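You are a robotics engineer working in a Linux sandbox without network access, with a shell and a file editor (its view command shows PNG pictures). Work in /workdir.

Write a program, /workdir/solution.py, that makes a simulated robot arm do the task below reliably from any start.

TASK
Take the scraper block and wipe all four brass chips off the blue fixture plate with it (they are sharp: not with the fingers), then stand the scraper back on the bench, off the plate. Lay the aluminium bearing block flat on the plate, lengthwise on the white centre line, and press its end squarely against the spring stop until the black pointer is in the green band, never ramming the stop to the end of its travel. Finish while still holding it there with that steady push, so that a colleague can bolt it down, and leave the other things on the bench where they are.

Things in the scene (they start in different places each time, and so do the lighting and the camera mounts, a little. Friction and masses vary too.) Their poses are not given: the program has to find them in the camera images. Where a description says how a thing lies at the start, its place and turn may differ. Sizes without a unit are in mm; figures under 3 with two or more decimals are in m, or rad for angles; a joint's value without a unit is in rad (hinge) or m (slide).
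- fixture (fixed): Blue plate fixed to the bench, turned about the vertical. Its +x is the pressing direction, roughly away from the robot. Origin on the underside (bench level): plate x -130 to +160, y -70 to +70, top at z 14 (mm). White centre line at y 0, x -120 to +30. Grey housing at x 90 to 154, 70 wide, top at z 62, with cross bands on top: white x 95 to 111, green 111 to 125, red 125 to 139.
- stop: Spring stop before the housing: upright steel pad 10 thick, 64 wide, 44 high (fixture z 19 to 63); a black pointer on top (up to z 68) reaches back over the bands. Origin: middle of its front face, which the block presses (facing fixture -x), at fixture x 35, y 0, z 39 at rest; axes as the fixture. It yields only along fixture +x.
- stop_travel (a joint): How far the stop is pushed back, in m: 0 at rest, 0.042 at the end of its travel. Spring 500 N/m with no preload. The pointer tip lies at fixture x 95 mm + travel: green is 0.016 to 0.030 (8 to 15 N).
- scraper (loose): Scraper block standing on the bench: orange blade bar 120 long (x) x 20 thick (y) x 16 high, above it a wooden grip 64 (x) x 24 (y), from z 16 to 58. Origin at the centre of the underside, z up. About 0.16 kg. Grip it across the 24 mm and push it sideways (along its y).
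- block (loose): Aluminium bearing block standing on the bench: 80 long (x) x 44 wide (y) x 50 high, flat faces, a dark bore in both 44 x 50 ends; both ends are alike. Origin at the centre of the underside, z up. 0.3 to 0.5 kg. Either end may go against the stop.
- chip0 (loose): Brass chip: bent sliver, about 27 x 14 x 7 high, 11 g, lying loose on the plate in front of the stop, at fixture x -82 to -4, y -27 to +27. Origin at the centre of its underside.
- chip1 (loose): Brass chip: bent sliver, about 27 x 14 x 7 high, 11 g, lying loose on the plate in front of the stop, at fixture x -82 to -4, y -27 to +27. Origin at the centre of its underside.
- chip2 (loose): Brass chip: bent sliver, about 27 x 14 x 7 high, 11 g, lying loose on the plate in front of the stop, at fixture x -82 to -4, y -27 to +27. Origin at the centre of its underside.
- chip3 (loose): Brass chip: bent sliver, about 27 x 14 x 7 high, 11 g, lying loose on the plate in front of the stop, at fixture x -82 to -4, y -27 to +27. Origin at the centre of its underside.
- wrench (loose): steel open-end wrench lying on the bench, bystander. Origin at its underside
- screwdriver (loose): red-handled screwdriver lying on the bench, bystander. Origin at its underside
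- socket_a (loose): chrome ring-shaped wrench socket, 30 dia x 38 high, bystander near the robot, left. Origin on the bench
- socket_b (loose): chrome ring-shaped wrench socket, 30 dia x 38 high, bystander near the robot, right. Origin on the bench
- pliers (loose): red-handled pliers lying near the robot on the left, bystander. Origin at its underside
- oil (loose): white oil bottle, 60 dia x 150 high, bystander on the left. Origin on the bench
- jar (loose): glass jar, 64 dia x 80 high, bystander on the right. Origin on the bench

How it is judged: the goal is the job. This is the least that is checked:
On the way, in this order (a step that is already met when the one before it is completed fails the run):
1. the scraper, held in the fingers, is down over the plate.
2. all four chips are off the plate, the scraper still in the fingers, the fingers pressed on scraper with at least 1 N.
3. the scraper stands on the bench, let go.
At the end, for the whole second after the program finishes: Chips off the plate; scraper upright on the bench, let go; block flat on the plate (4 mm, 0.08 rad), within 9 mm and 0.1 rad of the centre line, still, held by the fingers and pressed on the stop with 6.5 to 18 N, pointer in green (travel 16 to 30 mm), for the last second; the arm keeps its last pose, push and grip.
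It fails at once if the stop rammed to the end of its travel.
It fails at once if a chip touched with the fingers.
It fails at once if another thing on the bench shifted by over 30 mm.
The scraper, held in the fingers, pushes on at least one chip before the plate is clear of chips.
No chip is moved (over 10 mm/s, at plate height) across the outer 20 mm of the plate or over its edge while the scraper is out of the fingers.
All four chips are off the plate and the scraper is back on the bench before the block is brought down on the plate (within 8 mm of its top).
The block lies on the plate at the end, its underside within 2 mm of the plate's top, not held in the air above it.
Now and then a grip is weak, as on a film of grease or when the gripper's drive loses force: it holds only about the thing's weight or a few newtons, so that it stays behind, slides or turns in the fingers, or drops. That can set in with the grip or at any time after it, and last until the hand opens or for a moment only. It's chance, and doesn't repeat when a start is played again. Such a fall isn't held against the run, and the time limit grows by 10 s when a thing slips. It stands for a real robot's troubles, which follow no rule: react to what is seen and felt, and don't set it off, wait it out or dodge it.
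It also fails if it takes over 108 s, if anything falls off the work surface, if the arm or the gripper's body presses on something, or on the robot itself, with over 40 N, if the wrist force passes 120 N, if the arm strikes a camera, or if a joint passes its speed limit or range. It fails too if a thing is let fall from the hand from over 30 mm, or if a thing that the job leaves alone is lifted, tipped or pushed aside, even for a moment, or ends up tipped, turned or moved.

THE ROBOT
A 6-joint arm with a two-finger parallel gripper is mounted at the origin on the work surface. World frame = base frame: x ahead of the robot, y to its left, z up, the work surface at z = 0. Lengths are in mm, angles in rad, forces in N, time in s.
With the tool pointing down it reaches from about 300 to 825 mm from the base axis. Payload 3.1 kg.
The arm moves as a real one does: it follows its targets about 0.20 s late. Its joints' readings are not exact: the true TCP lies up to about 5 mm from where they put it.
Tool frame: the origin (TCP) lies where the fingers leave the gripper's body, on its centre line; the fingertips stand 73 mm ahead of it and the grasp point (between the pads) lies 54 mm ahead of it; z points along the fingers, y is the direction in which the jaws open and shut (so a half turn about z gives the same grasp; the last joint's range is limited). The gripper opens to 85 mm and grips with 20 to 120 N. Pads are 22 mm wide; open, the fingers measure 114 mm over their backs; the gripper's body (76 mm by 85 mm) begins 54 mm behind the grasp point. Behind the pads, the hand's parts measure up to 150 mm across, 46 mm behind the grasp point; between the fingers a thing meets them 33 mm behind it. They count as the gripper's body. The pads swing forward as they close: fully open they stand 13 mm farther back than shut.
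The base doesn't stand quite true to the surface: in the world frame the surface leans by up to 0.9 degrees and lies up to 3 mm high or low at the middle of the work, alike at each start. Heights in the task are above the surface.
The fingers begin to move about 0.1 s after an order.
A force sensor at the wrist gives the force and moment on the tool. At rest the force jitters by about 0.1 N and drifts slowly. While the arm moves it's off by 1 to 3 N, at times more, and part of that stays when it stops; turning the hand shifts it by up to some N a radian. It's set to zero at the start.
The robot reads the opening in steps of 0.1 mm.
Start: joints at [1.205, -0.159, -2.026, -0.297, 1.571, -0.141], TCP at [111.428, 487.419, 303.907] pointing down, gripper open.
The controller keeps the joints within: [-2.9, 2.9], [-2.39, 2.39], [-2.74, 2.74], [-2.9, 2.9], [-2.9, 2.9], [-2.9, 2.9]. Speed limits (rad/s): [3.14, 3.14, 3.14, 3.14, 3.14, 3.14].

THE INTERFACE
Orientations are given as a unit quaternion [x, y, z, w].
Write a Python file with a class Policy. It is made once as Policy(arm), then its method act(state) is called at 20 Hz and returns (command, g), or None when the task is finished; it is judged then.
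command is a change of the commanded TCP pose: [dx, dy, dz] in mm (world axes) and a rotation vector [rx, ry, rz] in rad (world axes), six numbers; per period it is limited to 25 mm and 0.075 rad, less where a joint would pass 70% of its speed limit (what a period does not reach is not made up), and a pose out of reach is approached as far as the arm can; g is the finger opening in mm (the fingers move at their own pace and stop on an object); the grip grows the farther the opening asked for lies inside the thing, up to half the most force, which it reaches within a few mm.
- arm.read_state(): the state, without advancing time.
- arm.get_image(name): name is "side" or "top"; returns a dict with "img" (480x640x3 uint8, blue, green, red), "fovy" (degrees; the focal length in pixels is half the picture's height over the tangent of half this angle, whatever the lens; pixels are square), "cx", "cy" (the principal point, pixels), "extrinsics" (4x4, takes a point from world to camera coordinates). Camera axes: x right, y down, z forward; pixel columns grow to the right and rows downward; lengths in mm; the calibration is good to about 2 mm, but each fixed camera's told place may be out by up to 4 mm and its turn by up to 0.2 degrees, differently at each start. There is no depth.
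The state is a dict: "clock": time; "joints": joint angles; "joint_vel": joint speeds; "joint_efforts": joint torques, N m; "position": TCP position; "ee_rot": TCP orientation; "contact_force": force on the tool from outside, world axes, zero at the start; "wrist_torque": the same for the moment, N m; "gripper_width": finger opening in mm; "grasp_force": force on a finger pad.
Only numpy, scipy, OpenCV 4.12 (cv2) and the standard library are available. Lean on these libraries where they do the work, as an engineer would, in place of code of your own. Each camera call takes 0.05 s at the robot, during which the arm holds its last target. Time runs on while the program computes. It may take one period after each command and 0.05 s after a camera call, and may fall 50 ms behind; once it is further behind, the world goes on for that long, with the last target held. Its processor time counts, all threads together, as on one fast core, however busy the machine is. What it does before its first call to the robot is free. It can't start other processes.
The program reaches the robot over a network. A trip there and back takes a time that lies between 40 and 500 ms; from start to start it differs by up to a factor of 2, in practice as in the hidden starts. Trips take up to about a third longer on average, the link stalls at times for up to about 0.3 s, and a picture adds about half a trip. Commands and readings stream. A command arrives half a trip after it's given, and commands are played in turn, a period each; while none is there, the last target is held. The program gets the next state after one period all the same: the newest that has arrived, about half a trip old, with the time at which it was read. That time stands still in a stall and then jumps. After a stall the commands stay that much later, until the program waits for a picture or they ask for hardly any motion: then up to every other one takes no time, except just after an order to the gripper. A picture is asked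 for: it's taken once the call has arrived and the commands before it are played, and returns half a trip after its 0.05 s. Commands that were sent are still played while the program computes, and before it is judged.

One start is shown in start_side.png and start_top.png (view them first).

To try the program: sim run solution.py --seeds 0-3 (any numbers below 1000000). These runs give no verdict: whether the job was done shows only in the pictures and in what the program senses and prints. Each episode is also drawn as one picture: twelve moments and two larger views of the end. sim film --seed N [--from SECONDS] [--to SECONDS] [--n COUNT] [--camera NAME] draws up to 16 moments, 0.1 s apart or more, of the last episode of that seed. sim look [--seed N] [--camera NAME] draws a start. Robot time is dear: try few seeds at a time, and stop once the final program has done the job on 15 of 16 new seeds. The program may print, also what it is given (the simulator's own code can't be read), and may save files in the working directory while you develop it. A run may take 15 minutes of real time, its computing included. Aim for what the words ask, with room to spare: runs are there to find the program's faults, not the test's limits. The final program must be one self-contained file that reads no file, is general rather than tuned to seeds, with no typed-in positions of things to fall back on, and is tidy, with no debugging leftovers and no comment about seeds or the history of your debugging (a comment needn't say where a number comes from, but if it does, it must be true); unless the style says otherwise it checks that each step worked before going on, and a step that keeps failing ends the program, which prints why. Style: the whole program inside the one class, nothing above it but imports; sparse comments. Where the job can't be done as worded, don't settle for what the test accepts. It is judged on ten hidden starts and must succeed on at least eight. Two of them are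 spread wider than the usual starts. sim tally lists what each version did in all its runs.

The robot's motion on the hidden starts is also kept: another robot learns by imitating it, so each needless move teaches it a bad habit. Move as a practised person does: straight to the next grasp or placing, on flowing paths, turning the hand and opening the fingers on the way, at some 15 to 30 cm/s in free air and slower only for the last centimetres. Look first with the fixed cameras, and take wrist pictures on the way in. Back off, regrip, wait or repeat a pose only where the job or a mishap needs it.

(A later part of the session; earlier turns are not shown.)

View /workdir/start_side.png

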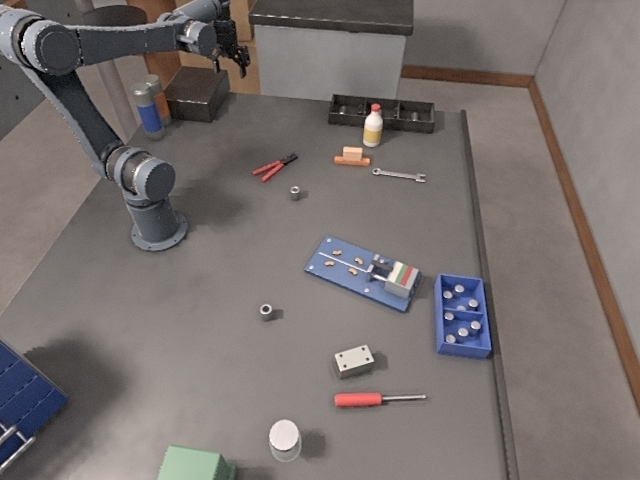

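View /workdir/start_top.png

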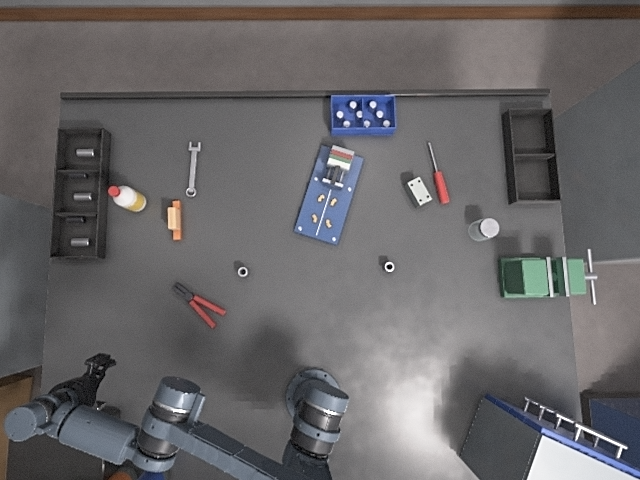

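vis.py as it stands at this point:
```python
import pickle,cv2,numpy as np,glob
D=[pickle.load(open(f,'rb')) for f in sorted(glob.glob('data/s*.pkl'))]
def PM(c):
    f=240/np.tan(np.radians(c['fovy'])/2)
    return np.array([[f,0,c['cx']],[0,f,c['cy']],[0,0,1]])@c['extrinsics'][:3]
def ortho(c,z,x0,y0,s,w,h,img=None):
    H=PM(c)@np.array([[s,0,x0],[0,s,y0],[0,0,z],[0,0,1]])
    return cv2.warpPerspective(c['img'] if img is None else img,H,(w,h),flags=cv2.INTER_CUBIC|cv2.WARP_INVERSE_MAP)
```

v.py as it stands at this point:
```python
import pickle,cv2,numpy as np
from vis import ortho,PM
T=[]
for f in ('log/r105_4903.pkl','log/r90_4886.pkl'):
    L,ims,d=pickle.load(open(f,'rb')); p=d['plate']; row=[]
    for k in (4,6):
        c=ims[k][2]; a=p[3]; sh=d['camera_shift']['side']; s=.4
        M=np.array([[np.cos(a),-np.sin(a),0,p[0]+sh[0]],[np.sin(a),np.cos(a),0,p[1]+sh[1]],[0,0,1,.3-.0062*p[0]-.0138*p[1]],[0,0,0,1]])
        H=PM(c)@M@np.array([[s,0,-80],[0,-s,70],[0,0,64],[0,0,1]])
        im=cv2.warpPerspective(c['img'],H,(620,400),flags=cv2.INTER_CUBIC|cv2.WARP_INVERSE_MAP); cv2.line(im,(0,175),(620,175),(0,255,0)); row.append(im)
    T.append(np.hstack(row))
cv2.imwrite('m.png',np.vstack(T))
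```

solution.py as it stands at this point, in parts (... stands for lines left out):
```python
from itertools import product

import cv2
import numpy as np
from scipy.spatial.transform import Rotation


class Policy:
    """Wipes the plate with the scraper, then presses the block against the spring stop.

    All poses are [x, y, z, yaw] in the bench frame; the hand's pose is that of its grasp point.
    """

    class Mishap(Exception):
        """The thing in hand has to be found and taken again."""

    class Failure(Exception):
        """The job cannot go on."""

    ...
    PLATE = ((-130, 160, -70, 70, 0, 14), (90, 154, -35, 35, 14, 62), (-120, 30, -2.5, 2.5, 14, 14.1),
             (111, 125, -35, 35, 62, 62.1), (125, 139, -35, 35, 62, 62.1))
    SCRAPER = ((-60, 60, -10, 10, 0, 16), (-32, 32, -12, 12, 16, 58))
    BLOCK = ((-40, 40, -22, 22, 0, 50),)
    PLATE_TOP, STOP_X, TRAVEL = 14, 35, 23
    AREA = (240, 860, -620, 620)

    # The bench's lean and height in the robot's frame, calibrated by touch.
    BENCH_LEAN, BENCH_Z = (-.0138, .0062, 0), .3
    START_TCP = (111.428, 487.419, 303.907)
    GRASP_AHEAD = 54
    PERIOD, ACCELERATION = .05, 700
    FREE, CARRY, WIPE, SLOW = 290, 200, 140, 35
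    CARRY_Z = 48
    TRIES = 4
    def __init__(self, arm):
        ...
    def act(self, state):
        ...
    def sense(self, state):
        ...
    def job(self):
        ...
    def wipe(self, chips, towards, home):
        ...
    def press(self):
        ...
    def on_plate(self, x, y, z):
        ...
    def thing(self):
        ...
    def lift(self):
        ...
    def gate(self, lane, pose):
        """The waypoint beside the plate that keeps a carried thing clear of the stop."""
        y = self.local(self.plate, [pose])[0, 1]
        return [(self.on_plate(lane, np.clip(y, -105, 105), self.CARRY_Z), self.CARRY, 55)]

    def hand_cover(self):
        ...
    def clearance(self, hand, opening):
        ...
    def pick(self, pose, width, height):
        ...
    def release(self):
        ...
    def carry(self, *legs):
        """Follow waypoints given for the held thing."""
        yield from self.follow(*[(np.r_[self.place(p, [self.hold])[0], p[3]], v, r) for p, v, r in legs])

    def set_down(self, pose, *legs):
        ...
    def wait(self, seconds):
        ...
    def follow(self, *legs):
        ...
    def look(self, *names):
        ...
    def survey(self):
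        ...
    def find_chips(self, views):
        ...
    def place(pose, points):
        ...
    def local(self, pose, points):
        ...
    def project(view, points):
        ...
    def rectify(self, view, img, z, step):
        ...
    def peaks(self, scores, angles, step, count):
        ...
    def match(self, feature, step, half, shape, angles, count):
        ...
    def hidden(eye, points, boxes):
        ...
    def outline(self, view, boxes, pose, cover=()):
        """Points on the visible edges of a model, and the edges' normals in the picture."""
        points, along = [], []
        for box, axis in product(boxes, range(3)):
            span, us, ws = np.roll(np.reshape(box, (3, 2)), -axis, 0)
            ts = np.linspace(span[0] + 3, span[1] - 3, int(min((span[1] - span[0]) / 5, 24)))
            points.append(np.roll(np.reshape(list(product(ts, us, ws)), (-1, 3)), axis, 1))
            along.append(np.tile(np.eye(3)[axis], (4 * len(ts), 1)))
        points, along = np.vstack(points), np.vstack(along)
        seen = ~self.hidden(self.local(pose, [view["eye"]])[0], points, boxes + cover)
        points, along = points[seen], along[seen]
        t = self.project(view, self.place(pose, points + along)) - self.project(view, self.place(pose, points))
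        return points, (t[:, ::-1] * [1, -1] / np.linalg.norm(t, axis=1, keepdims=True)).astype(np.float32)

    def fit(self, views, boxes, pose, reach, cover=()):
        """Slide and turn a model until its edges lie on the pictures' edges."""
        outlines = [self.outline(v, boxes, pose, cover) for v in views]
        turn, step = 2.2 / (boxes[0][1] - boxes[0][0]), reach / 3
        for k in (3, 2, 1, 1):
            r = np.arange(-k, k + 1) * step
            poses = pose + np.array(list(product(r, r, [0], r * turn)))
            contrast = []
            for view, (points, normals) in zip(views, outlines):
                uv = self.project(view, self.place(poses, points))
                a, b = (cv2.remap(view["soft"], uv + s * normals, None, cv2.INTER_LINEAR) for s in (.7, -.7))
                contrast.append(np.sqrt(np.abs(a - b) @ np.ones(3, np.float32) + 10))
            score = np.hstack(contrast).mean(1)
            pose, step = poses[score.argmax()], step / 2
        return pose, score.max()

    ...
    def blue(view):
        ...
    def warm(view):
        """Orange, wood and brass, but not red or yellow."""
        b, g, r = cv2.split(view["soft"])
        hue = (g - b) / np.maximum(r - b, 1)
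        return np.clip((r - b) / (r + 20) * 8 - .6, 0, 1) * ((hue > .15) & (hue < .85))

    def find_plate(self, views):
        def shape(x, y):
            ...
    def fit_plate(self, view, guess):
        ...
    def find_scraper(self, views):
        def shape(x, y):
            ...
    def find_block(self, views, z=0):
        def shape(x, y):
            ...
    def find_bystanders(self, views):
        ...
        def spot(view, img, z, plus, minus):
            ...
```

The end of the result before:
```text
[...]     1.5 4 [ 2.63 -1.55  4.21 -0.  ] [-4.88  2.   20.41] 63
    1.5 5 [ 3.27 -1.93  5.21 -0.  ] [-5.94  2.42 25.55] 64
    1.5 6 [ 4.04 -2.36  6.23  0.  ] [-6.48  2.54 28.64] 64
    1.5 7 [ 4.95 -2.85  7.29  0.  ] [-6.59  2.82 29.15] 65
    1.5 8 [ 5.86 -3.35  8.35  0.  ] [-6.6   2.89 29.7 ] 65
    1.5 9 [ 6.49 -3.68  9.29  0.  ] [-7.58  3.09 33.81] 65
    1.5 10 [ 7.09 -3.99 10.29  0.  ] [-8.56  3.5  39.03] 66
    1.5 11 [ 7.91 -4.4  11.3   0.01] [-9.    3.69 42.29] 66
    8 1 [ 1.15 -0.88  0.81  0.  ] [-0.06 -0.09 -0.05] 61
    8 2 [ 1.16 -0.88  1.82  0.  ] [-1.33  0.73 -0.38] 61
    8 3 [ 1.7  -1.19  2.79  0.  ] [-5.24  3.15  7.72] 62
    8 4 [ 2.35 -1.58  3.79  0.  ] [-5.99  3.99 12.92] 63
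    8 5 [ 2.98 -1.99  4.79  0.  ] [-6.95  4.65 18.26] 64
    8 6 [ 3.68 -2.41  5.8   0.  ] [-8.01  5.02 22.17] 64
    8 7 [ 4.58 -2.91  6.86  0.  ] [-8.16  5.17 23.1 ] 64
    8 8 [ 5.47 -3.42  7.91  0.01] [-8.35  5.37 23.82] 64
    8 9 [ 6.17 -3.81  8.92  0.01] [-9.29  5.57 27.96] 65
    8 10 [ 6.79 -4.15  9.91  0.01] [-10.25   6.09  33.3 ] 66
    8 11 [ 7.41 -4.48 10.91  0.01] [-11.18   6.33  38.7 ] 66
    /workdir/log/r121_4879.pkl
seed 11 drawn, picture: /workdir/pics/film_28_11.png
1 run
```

```bash
cd /workdir; cat > solution.py <<'E'
from itertools import product

import cv2
import numpy as np
from scipy.spatial.transform import Rotation


class Policy:
    """Wipes the plate with the scraper, then presses the block against the spring stop.

    Poses are [x, y, z, yaw] in the bench frame; the hand's pose is that of its grasp point.
    The job is a generator that yields once per control period.
    """

    class Mishap(Exception):
        """A step went wrong: step back, look and take it up again."""

    # Models: boxes (x0, x1, y0, y1, z0, z1) in the thing's own frame.
    PLATE = ((-130, 160, -70, 70, 0, 14), (90, 154, -35, 35, 14, 62), (-120, 30, -2.5, 2.5, 14, 14.1),
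             (111, 125, -35, 35, 62, 62.1), (125, 139, -35, 35, 62, 62.1))
    SCRAPER = ((-60, 60, -10, 10, 0, 16), (-32, 32, -12, 12, 16, 58))
    FALLEN_SCRAPER = ((-60, 60, -29, -13, 2, 22), (-32, 32, -13, 29, 0, 24))
    BLOCK = ((-40, 40, -22, 22, 0, 50),)
    HOLES = tuple(product((-28, 28), (-13, 13), [50]))
    PLATE_TOP, BLOCK_AT_STOP, TRAVEL = 14, -5, 23
    AREA = (240, 860, -620, 620)

    # The bench's lean and height in the robot's frame, calibrated by touch.
    BENCH_LEAN, BENCH_Z = (-.0138, .0062, 0), .3
    START_TCP, GRASP_AHEAD = (111.428, 487.419, 303.907), 54
    PERIOD, ACCELERATION = .05, 600
    FREE, CARRY, WIPE, SLOW = 290, 200, 140, 35
    FIRM_GRIP, TRIES = 18, 6

    def __init__(self, arm):
        cv2.setNumThreads(1)
        self.arm = arm
        self.lean = Rotation.from_rotvec(self.BENCH_LEAN)
        self.bench = np.eye(4)
        self.bench[:3, :3], self.bench[2, 3] = self.lean.as_matrix(), self.BENCH_Z
        self.camera_shift = {"top": np.zeros(3), "side": np.zeros(3)}
        self.forces = []
        self.sense(arm.read_state())
        self.target, self.tilt, self.opening = self.hand.copy(), 0., 85.
        self.sent = np.array(self.START_TCP), Rotation.from_euler("xz", [np.pi, self.hand[3]])
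        self.holding, self.hold = False, np.zeros(3)
        self.steps = self.job()

    def act(self, state):
        self.sense(state)
        try:
            next(self.steps)
        except StopIteration:
            return None
        turn = self.lean * Rotation.from_euler("xyz", [np.pi, self.tilt, self.target[3]])
        tcp = (self.bench @ [*self.target[:3], 1])[:3] - turn.apply([0, 0, self.GRASP_AHEAD])
        command = np.r_[tcp - self.sent[0], (turn * self.sent[1].inv()).as_rotvec()]
        self.sent = tcp, turn
        return command, self.opening

    def sense(self, state):
        turn = Rotation.from_quat(state["ee_rot"])
        point = state["position"] + turn.apply([0, 0, self.GRASP_AHEAD]) - self.bench[:3, 3]
        jaw = (self.lean.inv() * turn).apply([0, -1, 0])
        self.hand = np.r_[self.lean.inv().apply(point), np.arctan2(-jaw[0], jaw[1])]
        self.force = self.lean.inv().apply(state["contact_force"])
        self.forces = self.forces[-15:] + [self.force]
        self.width, self.grip = state["gripper_width"], state["grasp_force"]

    # ---- The job

    def job(self):
        self.plate = self.home = None
        self.wiped = self.parked = False
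        for attempt in range(self.TRIES):
            try:
                views = self.look("top", "side")
                if self.plate is None:
                    self.survey(views)
                block = self.find_block(views, anywhere=attempt > 0)
                scraper, upright = self.find_scraper(views, anywhere=attempt > 0)
                chips = self.find_chips(views, scraper, self.SCRAPER if upright else self.FALLEN_SCRAPER, block)
                if self.home is None:
                    self.home = scraper
                if not upright:
                    yield from self.stand_up(scraper)
                    continue
                self.parked = self.wiped and self.room_around_plate(scraper) > 45
                if len(chips) or not self.parked:
                    yield from self.clear_plate(scraper, chips, block)
                yield from self.mount(block)
                print("Done: the block is held against the stop, pointer in the green.")
                return
            except self.Mishap as mishap:
                print("Mishap:", mishap)
                yield from self.step_back(1 if attempt % 3 < 2 else -1)
        print("Stopped: the mishaps above keep the job from being done.")

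    def clear_plate(self, scraper, chips, block):
        self.wiped = self.parked = False
        self.carry_z = self.carry_height(self.home, block)
        yield from self.pick(scraper, 24, 44)
        for _ in range(3):
            legs = [self.lift()]
            lane = -43
            if len(chips):
                lane, start, towards = self.plan_wipe(chips, block)
                z = yield from self.set_on_plate(lane, start)
                legs = [(self.on_plate(lane, start, z + .4), self.SLOW, 0),
                        (self.on_plate(lane, 87 * towards, z + .4), self.WIPE, 10),
                        (self.on_plate(lane, 110 * towards, self.carry_z), self.CARRY, 20)]
            elif self.room_around_plate(scraper) < 60:
                legs.append(self.gate(lane, scraper))
            if len(legs) > 1:
                legs.append(self.gate(lane, self.home))
            free = yield from self.lower(self.home, *legs)
            views = self.look("top")
            z = yield from self.feel(self.home, free)
            chips = self.find_chips(views)
            if self.grip < 2 or z > 12:
                raise self.Mishap("the scraper has slipped")
            if not len(chips):
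                self.wiped = True
                yield from self.release()
                return
            print("Chips are left on the plate.")
        raise self.Mishap("the chips do not come off the plate")

    def plan_wipe(self, chips, block):
        """The blade's fixture x, the y to start from and the direction of the stroke."""
        ends = list(product((-1, 1), (-1, 1), [0]))
        things = self.local(self.plate, np.vstack([
            self.place(self.home, np.multiply(ends, (60, 12, 0))), self.place(block, np.multiply(ends, (40, 22, 0))),
            *(self.place([*b[:2], 0, self.plate[3]], np.multiply(ends, b[3])) for b in self.bystanders[:2])]))
        beside = things[(things[:, 0] > -150) & (things[:, 0] < 60), 1]
        homewards = np.sign(self.local(self.plate, [self.home])[0, 1])
        strokes = []
        for towards, start in product((-1, 1), range(-68, 45, 2)):
            ahead = chips[:, 1] * towards - start
            room = np.min(beside * towards, initial=122, where=beside * towards > 0)
            strokes.append((min(abs(ahead).min(), 27), (ahead > 0).sum(), room, towards == homewards, start, towards))
        *_, start, towards = max(strokes, key=lambda s: (s[1] > 0, s))
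        lane = np.clip((chips[:, 0].min() + chips[:, 0].max()) / 2, min(-45, chips[:, 0].min() + 56), -36)
        return lane, start * towards, towards

    def mount(self, block):
        self.carry_z = self.carry_height(block, self.home)
        yield from self.pick(block, 44, 38, check=self.check_scraper)
        standoff = self.BLOCK_AT_STOP - 14
        z = yield from self.set_on_plate(standoff, 0)
        self.target[2] = self.hand[2]
        yield
        x, y = self.find_held_block(self.look("side")[0], standoff)
        print("DBG held", x - standoff, y)
        if abs(x - standoff) > 9 or abs(y) > 11:
            raise self.Mishap("the block has shifted in the fingers")
        self.hold[:2] = self.local(self.on_plate(x, y, z), [self.target])[0, :2]
        try:
            yield from self.press(z)
        except self.Mishap:
            if self.holding:
                self.holding = False
                yield from self.carry((self.on_plate(standoff + 6, 0, z), 2 * self.SLOW, 0))
                yield from self.release()
            raise

    def press(self, z):
        # The arm yields to the spring, backwards and downwards: aim a little beyond and above.
        goal, rise = self.BLOCK_AT_STOP + self.TRAVEL + 2, 1.5
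        legs = [(self.on_plate(self.BLOCK_AT_STOP - 3, 0, z), self.SLOW, 5)]
        for _ in range(3):
            yield from self.carry(*legs, (self.on_plate(goal, 0, z + rise), self.SLOW, 0))
            yield from self.wait(.4)
            view, = self.look("side")
            yield
            x, y = self.find_held_block(view, self.BLOCK_AT_STOP + self.TRAVEL)
            travel, pointer = x - self.BLOCK_AT_STOP, self.read_pointer(view)
            push = -self.place([0, 0, 0, -self.plate[3]], [self.force - self.free_force])[0, 0]
            print("DBG end", travel, y, pointer, push, self.force[2] - self.free_force[2], self.hand - self.target, self.grip)
            if self.grip < self.FIRM_GRIP or push < 6 or abs(travel - self.TRAVEL) > 8 or abs(pointer - travel) > 6:
                raise self.Mishap("the block has slipped under the push")
            if abs(y) > 6:
                raise self.Mishap("the block is off the centre line")
            if abs(travel - self.TRAVEL) < 3.5:
                return
            goal, legs = goal + self.TRAVEL - travel, []
        raise self.Mishap("the pointer does not settle in the green")

    def check_scraper(self):
        if not self.parked:
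            view, = self.look("top")
            spots = self.place(self.home, [(-50, 0, 16), (50, 0, 16), (-20, 0, 58), (0, 0, 58), (20, 0, 58)])
            near = np.array(list(product((-4, 0, 4), (-4, 0, 4), [0])))
            colour = self.sample(view, self.warm(view), spots + near[:, None]).min(1).max()
            print("DBG parked", colour)
            if colour < .4:
                raise self.Mishap("the scraper is not seen standing where it was put")

    def stand_up(self, fallen):
        """Take a fallen scraper by the ends of its grip and roll it upright."""
        print("Standing the scraper up.")
        yaw = self.nearest_yaw(fallen[3] + np.pi / 2, np.arctan2(fallen[1], fallen[0]))
        tilt = np.pi / 4 * np.sign(np.sin(yaw - fallen[3]))
        x, y, _ = self.place(fallen, [(0, 13, 0)])[0]
        ground = self.PLATE_TOP * (self.room_around_plate([x, y, 0]) < 0)
        self.opening = 85
        yield from self.follow(([x, y, 130, yaw, tilt], self.FREE, 35), ([x, y, fallen[2] + 35, yaw, tilt], self.CARRY, 0),
                               ([x, y, fallen[2] + 21, yaw, tilt], self.SLOW, 0))
        yield from self.close(64)
        yield from self.follow(([x, y, ground + 70, yaw, tilt], self.CARRY, 15), ([x, y, ground + 70, yaw, -tilt], self.CARRY, 15),
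                               ([x, y, ground + 50, yaw, -tilt], self.CARRY, 0), ([x, y, ground + 44, yaw, -tilt], 20, 0))
        self.hold = np.array([0, 0, 42.])
        yield from self.feel([x, y, ground], np.median(self.forces, 0))
        yield from self.release()
        yield from self.step_back(1)

    def step_back(self, side):
        """Let go, and swing the arm out of the cameras' way."""
        if self.holding:
            yield from self.release()
        azimuth = np.clip(np.arctan2(self.hand[1], self.hand[0]) + .5 * side, -1.3, 1.3)
        away = [470 * np.cos(azimuth), 470 * np.sin(azimuth), 200, azimuth]
        yield from self.follow(([*self.target[:2], max(self.target[2], 140), self.target[3], self.tilt], self.CARRY, 30),
                               (away, self.FREE, 0))

    # ---- Handling

    def on_plate(self, x, y, z):
        return np.r_[self.place(self.plate, [(x, y, z)])[0], self.plate[3]]

    def room_around_plate(self, pose):
        x, y, _ = self.local(self.plate, [pose])[0]
        return max(abs(x - 15) - 145, abs(y) - 70)

    @staticmethod
    def nearest_yaw(yaw, to):
        return to + (yaw - to + np.pi / 2) % np.pi - np.pi / 2

    @staticmethod
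    def passing_distance(start, end, point):
        way, offset = end[:2] - start[:2], point[:2] - start[:2]
        return np.linalg.norm(offset - way * np.clip(offset @ way / (way @ way + 1e-6), 0, 1))

    def carry_height(self, start, other):
        """Just over the sockets, or over the other tool if that is in the way."""
        return 68 if self.passing_distance(start, self.on_plate(-40, 0, 0), other) < 115 else 48

    def lift(self):
        x, y, _ = self.place(self.target, [-self.hold])[0]
        return np.array([x, y, self.carry_z, self.target[3]]), self.CARRY, 12

    def gate(self, x, pose):
        """The waypoint beside the plate that keeps a carried thing clear of the stop."""
        y = self.local(self.plate, [pose])[0, 1]
        return self.on_plate(x, np.clip(y, -110, 110), self.carry_z), self.CARRY, 55

    def clearance(self, hand, opening):
        """Least gap between the lowered hand (fingers, links, body) and the standing things."""
        x, y, _ = np.abs(self.local(hand, self.bystanders)).T
        height, radius = self.bystanders[:, 2:].T
        return min(np.min(np.hypot(np.maximum(x - dx, 0), np.maximum(y - dy, 0)) - radius,
                          initial=99, where=height > hand[2] + z)
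                   for dx, dy, z in ((12, opening / 2 + 15, -25), (20, opening / 4 + 55, 25), (40, 45, 45)))

    def pick(self, pose, width, height, check=None):
        def merit(choice):
            shift, spare = choice
            hand = np.r_[self.place(pose, [(shift, 0, height)])[0], pose[3]]
            return min(self.clearance(hand, width + spare), 16) - .1 * abs(shift) + .15 * spare

        shift, spare = max(product(range(-18, 19, 3), (20, 26, 32)), key=merit)
        self.hold = np.array([shift, 0., height])
        grasp = np.r_[self.place(pose, [self.hold])[0], pose[3]]
        over = max([pose[2] + 112] + [b[2] + 35 for b in self.bystanders
                                      if self.passing_distance(self.target, grasp, b) < b[3] + 85])
        print("DBG pick", pose, shift, spare, over, self.clearance(grasp, width + spare))
        legs = [(np.r_[self.target[:2], over, self.target[3]], self.FREE, 35)] if self.target[2] < over else []
        for _ in self.follow(*legs, (np.r_[grasp[:2], over, grasp[3]], self.FREE, 38),
                             (grasp + [0, 0, 6, 0], self.CARRY, 0), (grasp, self.SLOW, 0)):
            if self.target[2] > over - 10:
                self.opening = width + spare
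            yield
        if check:
            check()
        else:
            yield from self.wait(.15)
        yield from self.close(width)
        self.hold[2] = self.hand[2] - pose[2]

    def close(self, width):
        # A moderate grip, so that a thing that lands early slides before the wrist is overloaded.
        self.holding = False
        for _ in range(2):
            self.opening = width - 1.6
            for _ in self.wait(1.4):
                yield
                if self.grip > self.FIRM_GRIP and abs(self.width - width) < 2:
                    self.holding = True
                    return
            self.opening = width + 16
            yield from self.wait(.6)
        raise self.Mishap("the fingers get no firm grip")

    def release(self):
        self.holding = False
        self.target[2] = self.hand[2]
        self.opening = min(self.opening + 20, 85)
        for _ in self.wait(1.5):
            yield
            if self.grip < 1 and self.width > self.opening - 17:
                return

    def carry(self, *legs):
        """Follow waypoints given for the held thing."""
        yield from self.follow(*[(np.r_[self.place(p, [self.hold])[0], p[3]], v, r) for p, v, r in legs])

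    def lower(self, pose, *legs):
        """Carry the thing down to a pose; returns the force that was felt in free air."""
        yield from self.carry(*legs, (np.r_[pose[:2], self.carry_z, pose[3]], self.CARRY, 20),
                              (pose + [0, 0, 4, 0], self.CARRY, 0), (pose - [0, 0, 1.5, 0], self.SLOW, 0))
        return np.median(self.forces, 0)

    def feel(self, pose, free):
        """Wait for the thing to land, creeping on if need be; returns its height by the hand's reckoning."""
        for i in range(70):
            z = self.hand[2] - self.hold[2]
            if self.force[2] - free[2] > 3 and (z < pose[2] + 1.5 or i > 12):
                print("DBG touch", i, z - pose[2], self.force[2] - free[2], self.grip)
                return z
            if i > 12:
                self.target[2] -= .2
            yield from self.wait(self.PERIOD)
        raise self.Mishap("the landing was not felt")

    def set_on_plate(self, x, y):
        pose, lift = self.on_plate(x, y, self.PLATE_TOP), self.lift()
        self.free_force = yield from self.lower(pose, lift, self.gate(x, lift[0]))
        z = yield from self.feel(pose, self.free_force)
        if abs(z - self.PLATE_TOP) > 2.5 or self.grip < self.FIRM_GRIP:
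            raise self.Mishap("the grip has given way")
        return z

    # ---- Motion

    def wait(self, seconds):
        for _ in range(round(seconds / self.PERIOD)):
            yield
            if self.holding and self.grip < 1 and self.width < self.opening + .6:
                self.holding = False
                raise self.Mishap("the thing has left the fingers")

    def follow(self, *legs):
        """Move the hand from rest to rest through legs (pose with optional tilt, speed, corner radius)."""
        scale = np.array([1, 1, 1, 250, 250])
        corners, settings = [np.r_[self.target, self.tilt] * scale], []
        for pose, speed, radius in legs:
            corner = np.r_[pose, 0][:5] * scale
            if np.linalg.norm(corner - corners[-1]) > .05:
                corners.append(corner)
                settings.append((speed, radius))
        if not settings:
            return
        lengths = np.linalg.norm(np.diff(corners, axis=0), axis=1)
        points, limits = [corners[0]], [0]
        for i, (speed, radius) in enumerate(settings):
            a, b = corners[i:i + 2]
            enter = leave = b
            if i + 1 < len(settings):
                cut = min(radius, lengths[i] * (.5 if i else .9), lengths[i + 1] / 2)
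                enter, leave = b + (a - b) * cut / lengths[i], b + (corners[i + 2] - b) * cut / lengths[i + 1]
            for p, q, r in ((points[-1], (points[-1] + enter) / 2, enter), (enter, b, leave)):
                span = np.linalg.norm(q - p) + np.linalg.norm(r - q)
                if span > .01:
                    t = np.linspace(0, 1, int(span) + 3)[1:, None]
                    points += list((1 - t) ** 2 * p + 2 * t * (1 - t) * q + t ** 2 * r)
                    limits += [speed] * len(t)
        points, v = np.array(points), np.array(limits, float)
        ds = np.linalg.norm(np.diff(points, axis=0), axis=1) + 1e-9
        bend = np.linalg.norm(np.diff(np.diff(points, axis=0) / ds[:, None], axis=0), axis=1) / ds[1:]
        v[1:-1], v[-1] = np.minimum(v[1:-1], np.sqrt(self.ACCELERATION / (bend + 1e-9))), 0
        gain = 2 * self.ACCELERATION * np.r_[0, np.cumsum(ds)]
        speeding = np.minimum.accumulate(v ** 2 - gain) + gain
        braking = np.minimum.accumulate((v ** 2 + gain)[::-1])[::-1] - gain
        v = np.sqrt(np.maximum(np.minimum(speeding, braking), 0))
        times = np.r_[0, np.cumsum(2 * ds / (v[1:] + v[:-1]))]
        for t in np.arange(self.PERIOD, times[-1] + self.PERIOD, self.PERIOD):
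            pose = np.array([np.interp(t, times, column) for column in points.T]) / scale
            self.target, self.tilt = pose[:4], pose[4]
            yield from self.wait(self.PERIOD)

    # ---- Finding things

    def survey(self, views):
        """Find the plate, shift both cameras so that they agree on it, and find the bystanders."""
        def shape(x, y):
            plate = (abs(x - 15) < 145) & (abs(y) < 70) & ~((x > 60) & (abs(y) < 32))
            return np.where(plate, 1., -1. * ((abs(x - 15) < 165) & (abs(y) < 90)))

        blue = self.rectify(views[0], self.blue(views[0]), self.PLATE_TOP, 6)
        guesses = self.match(blue, 6, 204, shape, np.arange(-1.04, 1.05, .08), 2)
        top, score = max((self.fit_plate(views[0], g) for g in guesses), key=lambda f: f[1])
        side, _ = self.fit_plate(views[1], top)
        if score < 8 or np.linalg.norm(side - top) > 20:
            raise self.Mishap("the plate is not found")
        self.plate = (top + side) / 2
        for name, view, seen in zip(("top", "side"), views, (top, side)):
            self.camera_shift[name] = (seen - self.plate)[:3]
            view["P"][:, 3] += view["P"][:, :3] @ self.camera_shift[name]
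        fixture = [[*self.on_plate(x, 0, 68)[:3], r] for x, r in ((66, 34), (122, 45))]
        self.bystanders = np.array(self.find_bystanders(views) + fixture)

    def fit_plate(self, view, guess):
        pose, _ = self.fit([view], self.PLATE, guess, 12)
        # The bands repeat every 14 mm: their colours settle which edge is which.
        shifts = np.c_[self.place(pose, [(x, 0, 0) for x in range(-24, 25, 2)]), np.full(25, pose[3])]
        bands = self.place(shifts, list(product((114, 118, 122, 128, 132, 136), (-20, 0, 20), [62])))
        redness = self.sample(view, view["soft"], bands) @ [0, -1, 1]
        return self.fit([view], self.PLATE, shifts[(redness @ np.repeat([-1, 1], 9)).argmax()], 4)

    def find_bystanders(self, views):
        """The sockets (bright ring, dark hole) and the bottle (red cap): x, y, height, radius."""
        r = np.hypot(*np.mgrid[-30:31:2, -30:31:2])

        def spot(view, img, z, plus, minus):
            kernel = (plus / plus.sum() - minus / minus.sum()).astype(np.float32)
            return cv2.filter2D(self.rectify(view, img, z, 2), -1, kernel)

        rings, caps = [], []
        for view in views:
            b, g, red = cv2.split(view["soft"])
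            redness = np.clip((red - np.maximum(g, b)) / (red + 20) * 3, 0, 1)
            rings.append(spot(view, np.log(g + 30), 38, abs(r - 12) < 2.5, r < 6))
            caps.append(spot(view, redness, 143, r < 11, abs(r - 26) < 4))
        left = np.arange(*self.AREA[2:], 2)[:, None] > 0
        return ([[*p[:2], 38, 15] for p in self.peaks([rings[0] + np.minimum(*rings)], [0], 2, 2)]
                + [[*p[:2], 150, 30] for p in self.peaks([np.minimum(*caps) * left], [0], 2, 1)])

    def find_scraper(self, views, anywhere):
        """Its pose and whether it stands; after a mishap it may be on the plate, or have fallen over."""
        def shape(x, y):
            return np.where((abs(x) < 60) & (abs(y) < 10), 1., -.3 * ((abs(abs(x) - 62) < 18) & (abs(y) < 20)))

        masks, fits = [self.warm(v) for v in views], []
        for z in (0, 7, 14) if anywhere else (0,):
            warm = sum(self.rectify(v, m, z + 16, 4) for v, m in zip(views, masks))
            for guess in self.match(warm, 4, 84, shape, np.arange(-1.57, 1.57, .13), 2):
                models = [(self.SCRAPER, 0, 0)]
                if anywhere:
                    models += [(self.FALLEN_SCRAPER, s * y, a) for s, a in ((1, 0), (-1, np.pi)) for y in (4, 20)]
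                for boxes, y, turn in models:
                    pose, score = self.fit(views, boxes, np.r_[self.place(guess, [(0, y, z)])[0], guess[3] + turn], 9)
                    tops = self.place(pose, [(x, (b[2] + b[3]) / 2, b[5]) for b in boxes
                                             for x in np.linspace(b[0] + 8, b[1] - 8, 7)])
                    colour = np.mean([self.sample(v, m, tops[None]) for v, m in zip(views, masks)])
                    fits.append((score * colour, pose, boxes is self.SCRAPER))
        score, pose, upright = max(fits, key=lambda f: f[0])
        print("DBG scraper", pose, upright, sorted(round(float(f[0]), 1) for f in fits)[::-1][:6])
        if score < 5.5:
            raise self.Mishap("the scraper is not found")
        if upright:
            pose[3] = self.nearest_yaw(pose[3], self.plate[3])
        return pose, upright

    def find_block(self, views, anywhere):
        """Its top shows as four dark holes, and from above as a bright rectangle."""
        def shape(x, y):
            return np.where((abs(x) < 40) & (abs(y) < 22), 1., -1. * ((abs(x) < 51) & (abs(y) < 33)))

        dots = [self.dots(v) / (v["soft"][..., 1] + 80) for v in views]
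        angles, fits = np.arange(-1.57, 1.57, .1), []
        for z in (0, 7, 14) if anywhere else (0,):
            holes = sum(np.sqrt(cv2.GaussianBlur(self.rectify(v, d, z + 50, 2), (0, 0), 1.3)) for v, d in zip(views, dots))
            (h, w), padded = holes.shape, np.pad(holes, 20)
            spots = [np.rint(self.place([40, 40, 0, a], self.HOLES) / 2).astype(int) for a in angles]
            scores = [np.minimum.reduce([padded[j:j + h, i:i + w] for i, j, _ in s]) for s in spots]
            bright = self.rectify(views[0], views[0]["soft"].min(2), z + 50, 4)
            for guess in self.peaks(scores, angles, 2, 2) + self.match(bright, 4, 64, shape, angles[::2], 3):
                pose, score = self.fit(views, self.BLOCK, guess + [0, 0, z, 0], 7)
                seen = np.median([self.sample(v, d, self.place(pose, self.HOLES)[None]) for v, d in zip(views, dots)])
                fits.append((score + 10 * min(seen, .2), pose))
        score, pose = max(fits, key=lambda f: f[0])
        print("DBG block", pose, sorted(round(float(f[0]), 1) for f in fits)[::-1][:6])
        if score < 9.5:
            raise self.Mishap("the block is not found standing")
        pose[3] = self.nearest_yaw(pose[3], self.plate[3])
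        return pose

    def find_chips(self, views, scraper=None, boxes=None, block=None):
        """Fixture x, y of the places on the plate where a camera sees brass and none sees blue."""
        grid = np.array(list(product(range(-128, 70, 2), range(-68, 69, 2), [self.PLATE_TOP + 4])))
        grid = grid[(grid[:, 0] < 30) | (abs(grid[:, 1]) > 36)]
        points = self.place(self.plate, grid)
        brass, blue = [], []
        for view in views:
            visible = 1
            if scraper is not None:
                grown = np.add(boxes, (-5, 5) * 3)
                visible = ~self.hidden(self.local(scraper, [view["eye"]])[0], self.local(scraper, points), grown)
            brass.append(self.sample(view, self.warm(view), points[None])[0] * visible)
            blue.append(self.sample(view, self.blue(view), points[None])[0])
        chips = grid[(np.max(brass, 0) > .3) & (np.max(blue, 0) < .5), :2]
        print("DBG chips", len(chips), (np.max(blue, 0) > .5).mean())
        return chips if len(chips) > 4 else chips[:0]

    def find_held_block(self, view, x):
        """Fixture x, y of the block on the plate, from the holes that the fingers leave in sight."""
        places = np.array(list(product(np.arange(x - 24, x + 24.1, .5), np.arange(-12, 12.1, .5), [self.PLATE_TOP])))
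        holes = self.place(self.plate, (places[:, None] + self.HOLES).reshape(-1, 3)).reshape(-1, 4, 3)
        dots = cv2.GaussianBlur(self.dots(view) * view["soft"][..., 1] / 255, (0, 0), .6)
        score = np.sqrt(np.sort(self.sample(view, dots, holes), 1)[:, 2:].prod(1))
        print("DBG holes", score.max())
        if score.max() < 3:
            raise self.Mishap("the block is not seen in the fingers")
        return places[score.argmax(), :2]

    def read_pointer(self, view):
        """The stop's travel: where the pointer's colour gives way to that of the bands."""
        xs = np.arange(76., 146)
        line = self.place(self.plate, [(x, 0, 68) for x in xs])
        behind = line + (line - view["eye"]) * 6 / (view["eye"][2] - 68)
        beside = behind + self.place([0, 0, 0, self.plate[3]], [(0, -24, 0)])
        colour, bands = self.sample(view, view["soft"], np.array([line, beside]))
        odds = np.linalg.norm(colour - np.median(colour[:14], 0), axis=1) - np.linalg.norm(colour - bands, axis=1)
        return xs[np.cumsum(odds * (xs > 92)).argmin()] - 95

    # ---- Pictures and geometry

    def look(self, *names):
        views = []
        for name in names:
            shot = self.arm.get_image(name)
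            img = shot["img"].astype(np.float32)
            bench_colour = np.median(img[140:340:4, 160:480:4].reshape(-1, 3), 0)
            img *= bench_colour.mean() / bench_colour
            f = len(img) / 2 / np.tan(np.radians(shot["fovy"]) / 2)
            lens = np.array([[f, 0, shot["cx"]], [0, f, shot["cy"]], [0, 0, 1]])
            mount = (shot["extrinsics"] @ self.bench)[:3]
            mount[:, 3] += mount[:, :3] @ self.camera_shift[name]
            views.append({"P": lens @ mount, "eye": -mount[:, :3].T @ mount[:, 3], "img": img,
                          "soft": cv2.GaussianBlur(img, (0, 0), .6)})
        return views

    @staticmethod
    def blue(view):
        b, _, r = cv2.split(view["soft"])
        return np.clip((b - r) / (b + r + 20) * 10 - .3, 0, 1)

    @staticmethod
    def warm(view):
        """Orange, wood and brass, but not red or yellow."""
        b, g, r = cv2.split(view["soft"])
        hue = (g - b) / np.maximum(r - b, 1)
        return np.clip((r - b) / (r + 20) * 8 - .6, 0, 1) * ((hue > .15) & (hue < .85))

    @staticmethod
    def dots(view):
        """How much darker a pixel is than its surroundings in every direction."""
        grey = cv2.cvtColor(view["img"], cv2.COLOR_BGR2GRAY)
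        lines = np.ones((1, 5)), np.ones((5, 1)), np.eye(5), np.eye(5)[::-1]
        return np.min([cv2.morphologyEx(grey, cv2.MORPH_BLACKHAT, k.astype(np.uint8)) for k in lines], 0)

    @staticmethod
    def place(pose, points):
        """Points given in the frame of a pose (or of several), in the bench frame."""
        pose, p = np.asarray(pose, float), np.asarray(points, float)
        x, y, z, yaw = (pose[..., i, None] for i in range(4))
        c, s = np.cos(yaw), np.sin(yaw)
        return np.stack([x + c * p[:, 0] - s * p[:, 1], y + s * p[:, 0] + c * p[:, 1], z + p[:, 2]], -1)

    def local(self, pose, points):
        return self.place([0, 0, 0, -pose[3]], np.asarray(points)[:, :3] - pose[:3])

    @staticmethod
    def project(view, points):
        q = points @ view["P"][:, :3].T + view["P"][:, 3]
        return (q[..., :2] / q[..., 2:]).astype(np.float32)

    def sample(self, view, img, points):
        return cv2.remap(img, self.project(view, points), None, cv2.INTER_LINEAR)

    def rectify(self, view, img, z, step):
        """The work area as seen in the plane at height z, at step mm a pixel."""
        x0, x1, y0, y1 = self.AREA
        warp = view["P"] @ np.array([[step, 0, x0], [0, step, y0], [0, 0, z], [0, 0, 1]])
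        size = ((x1 - x0) // step, (y1 - y0) // step)
        return cv2.warpPerspective(img, warp, size, flags=cv2.INTER_LINEAR | cv2.WARP_INVERSE_MAP)

    def peaks(self, scores, angles, step, count):
        """The best separate poses in a stack of score maps, one map per angle."""
        best, found = np.max(scores, 0), []
        for _ in range(count):
            i, j = cv2.minMaxLoc(best)[3]
            yaw = angles[np.argmax([s[j, i] for s in scores])]
            found.append(np.array([self.AREA[0] + i * step, self.AREA[2] + j * step, 0., yaw]))
            cv2.circle(best, (i, j), 40 // step, -1e3, -1)
        return found

    def match(self, feature, step, half, shape, angles, count):
        x, y = np.meshgrid(*[np.arange(-half, half + 1, step)] * 2)
        kernels = (shape(x * np.cos(a) + y * np.sin(a), y * np.cos(a) - x * np.sin(a)) for a in angles)
        scores = [cv2.filter2D(feature, -1, (k / np.maximum(k, 0).sum()).astype(np.float32)) for k in kernels]
        return self.peaks(scores, angles, step, count)

    @staticmethod
    def hidden(eye, points, boxes):
        b = np.array(boxes, float)
        low, high = b[:, 0::2] + .3, b[:, 1::2] - .3
        t0, t1 = ((side - points[:, None]) / (eye - points)[:, None] for side in (low, high))
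        enter, leave = np.minimum(t0, t1).max(2), np.maximum(t0, t1).min(2)
        return ((leave > np.maximum(enter, 0)) & (high > low).all(1)).any(1)

    def outline(self, view, boxes, pose):
        """Points on the visible edges of a model, and the edges' normals in the picture."""
        points, along = [], []
        for box, axis in product(boxes, range(3)):
            span, us, ws = np.roll(np.reshape(box, (3, 2)), -axis, 0)
            ts = np.linspace(span[0] + 3, span[1] - 3, int(min((span[1] - span[0]) / 5, 24)))
            points.append(np.roll(np.reshape(list(product(ts, us, ws)), (-1, 3)), axis, 1))
            along.append(np.tile(np.eye(3)[axis], (4 * len(ts), 1)))
        points, along = np.vstack(points), np.vstack(along)
        seen = ~self.hidden(self.local(pose, [view["eye"]])[0], points, boxes)
        points, along = points[seen], along[seen]
        t = self.project(view, self.place(pose, points + along)) - self.project(view, self.place(pose, points))
        return points, (t[:, ::-1] * [1, -1] / np.linalg.norm(t, axis=1, keepdims=True)).astype(np.float32)

    def fit(self, views, boxes, pose, reach):
        """Slide and turn a model until its edges lie on the pictures' edges."""
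        outlines = [self.outline(v, boxes, pose) for v in views]
        turn, step = 2.2 / (boxes[0][1] - boxes[0][0]), reach / 3
        for k in (3, 2, 1, 1):
            r = np.arange(-k, k + 1) * step
            poses = pose + np.array(list(product(r, r, [0], r * turn)))
            contrast = []
            for view, (points, normals) in zip(views, outlines):
                uv = self.project(view, self.place(poses, points))
                a, b = (cv2.remap(view["soft"], uv + s * normals, None, cv2.INTER_LINEAR) for s in (.7, -.7))
                contrast.append(np.sqrt(np.abs(a - b) @ np.ones(3, np.float32) + 10))
            score = np.hstack(contrast).mean(1)
            pose, step = poses[score.argmax()], step / 2
        return pose, score.max()
E
cat > off.py <<'E'
import pickle,glob,time,sys,numpy as np
from solution import Policy
np.set_printoptions(suppress=True,precision=2,linewidth=200)
class A:
    def __init__(s,d): s.d=d
    def read_state(s): return dict(ee_rot=[.78,.62,0,0],position=np.array([110,485,299.]),contact_force=np.zeros(3),gripper_width=85,grasp_force=0)
    def get_image(s,n): return s.d[n]
def start(d):
    p=Policy(A(d)); v=p.look('top','side'); p.survey(v); return p,v
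if __name__=='__main__':
  for f in sorted(glob.glob('data/s*.pkl')):
    print(f); t=time.time(); p,v=start(pickle.load(open(f,'rb')))
    b=p.find_block(v,len(sys.argv)>1); s,u=p.find_scraper(v,len(sys.argv)>1); c=p.find_chips(v,s,p.SCRAPER); p.home=s
    print('   ',c.min(0),c.max(0),p.plan_wipe(c,b),p.local(p.plate,[s])[0],'ptr',p.read_pointer(v[1]),round(time.time()-t,2))
  for f in ('log/r105_4903.pkl','log/r90_4886.pkl'):
    L,ims,d=pickle.load(open(f,'rb')); p,v=start({n:c for _,n,c in ims[:2]})
    for k,x in((4,-19),(6,18)):
        p.arm.d['side']=ims[k][2]; v,=p.look('side'); print(p.find_held_block(v,x),p.read_pointer(v))
E
python3 off.py
```

```text
data/s00.pkl
DBG block [440.58 189.67   0.    -0.03] [13.3, 13.3, 7.8, 7.5, 7.2]
DBG scraper [ 599.75 -244.88    0.      0.09] True [10.9, 6.7]
DBG chips 28 0.9458217041536694
    [-74 -26] [-10  22] (np.float64(-42.0), 50, -1) [-134.1  -253.39    0.  ] ptr -2.0 0.86
data/s01.pkl
DBG block [513.71 264.83   0.    -0.84] [14.5, 14.5, 7.7, 7.3, 6.6]
DBG scraper [ 586.25 -347.88    0.     -0.07] True [10.3, 6.2]
DBG chips 53 0.9300607453620096
    [-84 -22] [-16  30] (np.float64(-45.0), 58, -1) [ 116.65 -247.77    0.  ] ptr 0.0 0.66
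data/s02.pkl
DBG block [583.46 345.42   0.    -0.31] [14.2, 14.0, 7.7, 6.0, 5.6]
DBG scraper [ 561.75 -321.      0.     -0.61] True [10.7, 6.7]
DBG chips 150 0.8980462978164505
    [-76 -28] [ 2 26] (np.float64(-37.0), 54, -1) [ 101.44 -283.24    0.  ] ptr -19.0 0.54
data/s03.pkl
DBG block [539.75 320.88   0.     0.25] [13.2, 13.2, 7.9, 5.5, 5.5]
DBG scraper [ 457.5  -411.25    0.     -0.36] True [10.3, 6.5]
DBG chips 74 0.9284189788212116
    [-76 -28] [-2 26] (np.float64(-39.0), 54, -1) [-194.72 -435.7     0.  ] ptr -19.0 0.53
data/s04.pkl
DBG block [516.   412.     0.     0.38] [12.3, 12.2, 7.6, 7.5, 4.8]
DBG scraper [ 500.75 -194.88    0.     -0.23] True [10.3, 2.7]
DBG chips 66 0.9282548021671319
    [-72 -22] [-2 24] (np.float64(-37.0), 52, -1) [   5.64 -157.19    0.  ] ptr 0.0 0.54
data/s05.pkl
DBG block [ 506.   -374.      0.     -0.23] [12.4, 12.4, 8.2, 8.0, 6.7]
DBG scraper [412.38 364.     0.    -0.19] True [9.4, 4.5]
DBG chips 48 0.9251354457396158
    [-74 -22] [-6 24] (np.float64(-40.0), -50, 1) [-250.98  295.01    0.  ] ptr -2.0 0.58
data/s06.pkl
DBG block [ 470.88 -344.      0.      0.24] [14.4, 14.4, 7.9, 7.1, 6.6]
DBG scraper [488.38 402.12   0.    -0.24] True [9.5, 4.7]
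DBG chips 70 0.9146281398785093
    [-82 -30] [-14  28] (np.float64(-45.0), -58, 1) [-97.7  322.65   0.  ] ptr -1.0 0.53
data/s07.pkl
DBG block [514.04 358.54   0.    -0.14] [12.5, 12.5, 6.9, 6.6, 6.2]
DBG scraper [ 609.38 -340.62    0.      0.63] True [9.4, 5.7]
DBG chips 73 0.9356427516007224
    [-78 -24] [-10  26] (np.float64(-44.0), 54, -1) [  83.36 -294.63    0.  ] ptr -2.0 0.52
data/s08.pkl
DBG block [ 374.83 -262.83    0.     -0.38] [13.6, 13.6, 7.3, 6.9, 6.1]
DBG scraper [441.12 328.88   0.    -0.02] True [10.5, 5.7]
DBG chips 92 0.9165982597274668
    [-82 -26] [-18  28] (np.float64(-45.0), -54, 1) [ 13.03 300.57   0.  ] ptr -1.0 0.55
data/s09.pkl
DBG block [ 483.42 -284.      0.     -0.32] [13.3, 13.3, 7.5, 6.6, 5.3]
DBG scraper [409.38 262.     0.     0.59] True [9.6, 2.2]
DBG chips 28 0.9308816286324084
    [-70 -20] [-8 24] (np.float64(-39.0), -48, 1) [-118.05  361.96    0.  ] ptr -1.0 0.68
data/s10.pkl
DBG block [499.12 237.46   0.    -0.02] [12.5, 12.5, 7.7, 6.9, 6.6]
DBG scraper [ 492.5  -221.88    0.      0.48] True [10.0, 6.0]
DBG chips 53 0.9228369725824987
    [-70 -26] [-6 22] (np.float64(-38.0), 50, -1) [  12.5  -278.43    0.  ] ptr -1.0 0.69
data/s11.pkl
DBG block [ 429.17 -220.58    0.      0.03] [13.4, 13.4, 8.4, 7.9, 6.3]
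DBG scraper [435.   239.5    0.    -0.67] True [10.5, 6.5]
DBG chips 36 0.9300607453620096
    [-78 -28] [-12  26] (np.float64(-45.0), -56, 1) [-208.09  175.74    0.  ] ptr -1.0 0.7
data/s12.pkl
DBG block [ 464.   -313.17    0.     -0.44] [13.7, 13.7, 8.2, 7.5, 6.9]
DBG scraper [590.5  246.75   0.     0.34] True [10.5, 6.4]
DBG chips 40 0.9277622722048925
    [-72 -22] [-6 30] (np.float64(-39.0), -50, 1) [-25.62 230.66   0.  ] ptr -19.0 0.67
data/s13.pkl
DBG block [540.88 324.87   0.     0.01] [13.1, 13.1, 8.3, 7.0, 5.7]
DBG scraper [ 599.25 -178.5     0.     -0.45] True [10.7, 6.4]
DBG chips 131 0.9105237235265146
    [-84 -26] [-2 28] (np.float64(-43.0), 56, -1) [  44.2  -231.76    0.  ] ptr -1.0 0.68
data/s14.pkl
DBG block [401.17 410.54   0.     0.29] [12.4, 7.6, 7.5, 7.2, 6.7]
DBG scraper [ 528.62 -399.25    0.     -0.73] True [9.7, 7.1]
DBG chips 106 0.8666885568872107
    [-84 -22] [-2 28] (np.float64(-43.0), 56, -1) [  88.4  -549.83    0.  ] ptr 0.0 0.7
data/s15.pkl
DBG block [ 436.   -301.46    0.      0.13] [14.1, 14.1, 6.7, 6.6, 5.9]
DBG scraper [590.5  412.12   0.     0.01] True [8.5, 5.6]
DBG chips 145 0.923493679198818
    [-82 -34] [-2 26] (np.float64(-42.0), -62, 1) [-49.   251.01   0.  ] ptr -2.0 0.7
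data/s16.pkl
DBG block [ 466.04 -454.92    0.     -0.21] [12.5, 12.5, 7.8, 6.8, 5.4]
DBG scraper [369.75 241.75   0.    -0.13] True [9.9, 5.9]
DBG chips 106 0.893777704810376
    [-76 -24] [-6 24] (np.float64(-41.0), -52, 1) [-189.53  225.54    0.  ] ptr -2.0 0.71
data/s17.pkl
DBG block [ 555.42 -320.83    0.      0.45] [13.3, 13.3, 7.7, 7.4, 7.2]
DBG scraper [583.88 338.12   0.     0.02] True [9.1, 5.7]
DBG chips 124 0.9042850106714825
    [-74 -22] [-8 28] (np.float64(-41.0), -50, 1) [-96.27 261.3    0.  ] ptr -1.0 0.73
data/s18.pkl
DBG block [420.   198.58   0.     0.29] [11.5, 11.5, 7.2, 6.1, 4.9]
DBG scraper [ 513.75 -381.5     0.      0.09] True [10.3, 5.9]
DBG chips 78 0.9389262846823182
    [-82 -24] [-14  28] (np.float64(-45.0), 56, -1) [  20.84 -436.41    0.  ] ptr -19.0 0.74
data/s19.pkl
DBG block [ 491.71 -238.29    0.     -0.25] [13.7, 13.6, 6.9, 5.9, 4.7]
DBG scraper [529.5  231.25   0.    -0.38] True [9.8, 5.7]
DBG chips 97 0.9326875718272861
    [-78 -22] [-10  28] (np.float64(-44.0), -50, 1) [-115.97  269.91    0.  ] ptr -1.0 0.71
data/s20.pkl
DBG block [ 518.33 -396.58    0.     -0.34] [12.6, 12.6, 7.7, 6.9, 5.2]
DBG scraper [430.5  289.38   0.     0.49] True [9.9, 6.0]
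DBG chips 92 0.9254637990477754
    [-86 -32] [-8 26] (np.float64(-45.0), -60, 1) [-113.26  352.13    0.  ] ptr -2.0 0.74
data/s21.pkl
DBG block [ 404.83 -382.29    0.     -0.75] [13.0, 13.0, 8.1, 5.6, 4.9]
DBG scraper [528.25 337.     0.     0.31] True [9.0, 6.0]
DBG chips 132 0.9177474963060253
    [-86 -32] [-12  30] (np.float64(-45.0), -60, 1) [ 17.36 333.81   0.  ] ptr -2.0 0.71
data/s22.pkl
DBG block [ 494.92 -375.12    0.     -0.01] [14.1, 14.1, 8.1, 6.9, 6.4]
DBG scraper [404.38 245.12   0.    -0.52] True [10.0, 6.6]
DBG chips 9 0.9412247578394353
    [-82 -18] [-76 -12] (np.float64(-45.0), -46, 1) [-235.4    98.63    0.  ] ptr -2.0 0.75
data/s23.pkl
DBG block [624.58 348.     0.    -0.19] [12.4, 12.3, 9.2, 7.8, 5.0]
DBG scraper [ 488.38 -376.75    0.     -0.46] True [9.3, 2.1]
DBG chips 61 0.9341651617140043
    [-76 -28] [-8 28] (np.float64(-42.0), 56, -1) [ -12.46 -415.94    0.  ] ptr -2.0 0.72
DBG holes 32.12981
[-17.    3.5] 0.0
DBG holes 24.495775
[15.  11.5] 22.0
DBG holes 22.63821
[-6.  4.] -2.0
DBG holes 21.183952
[15. -2.] 16.0
```

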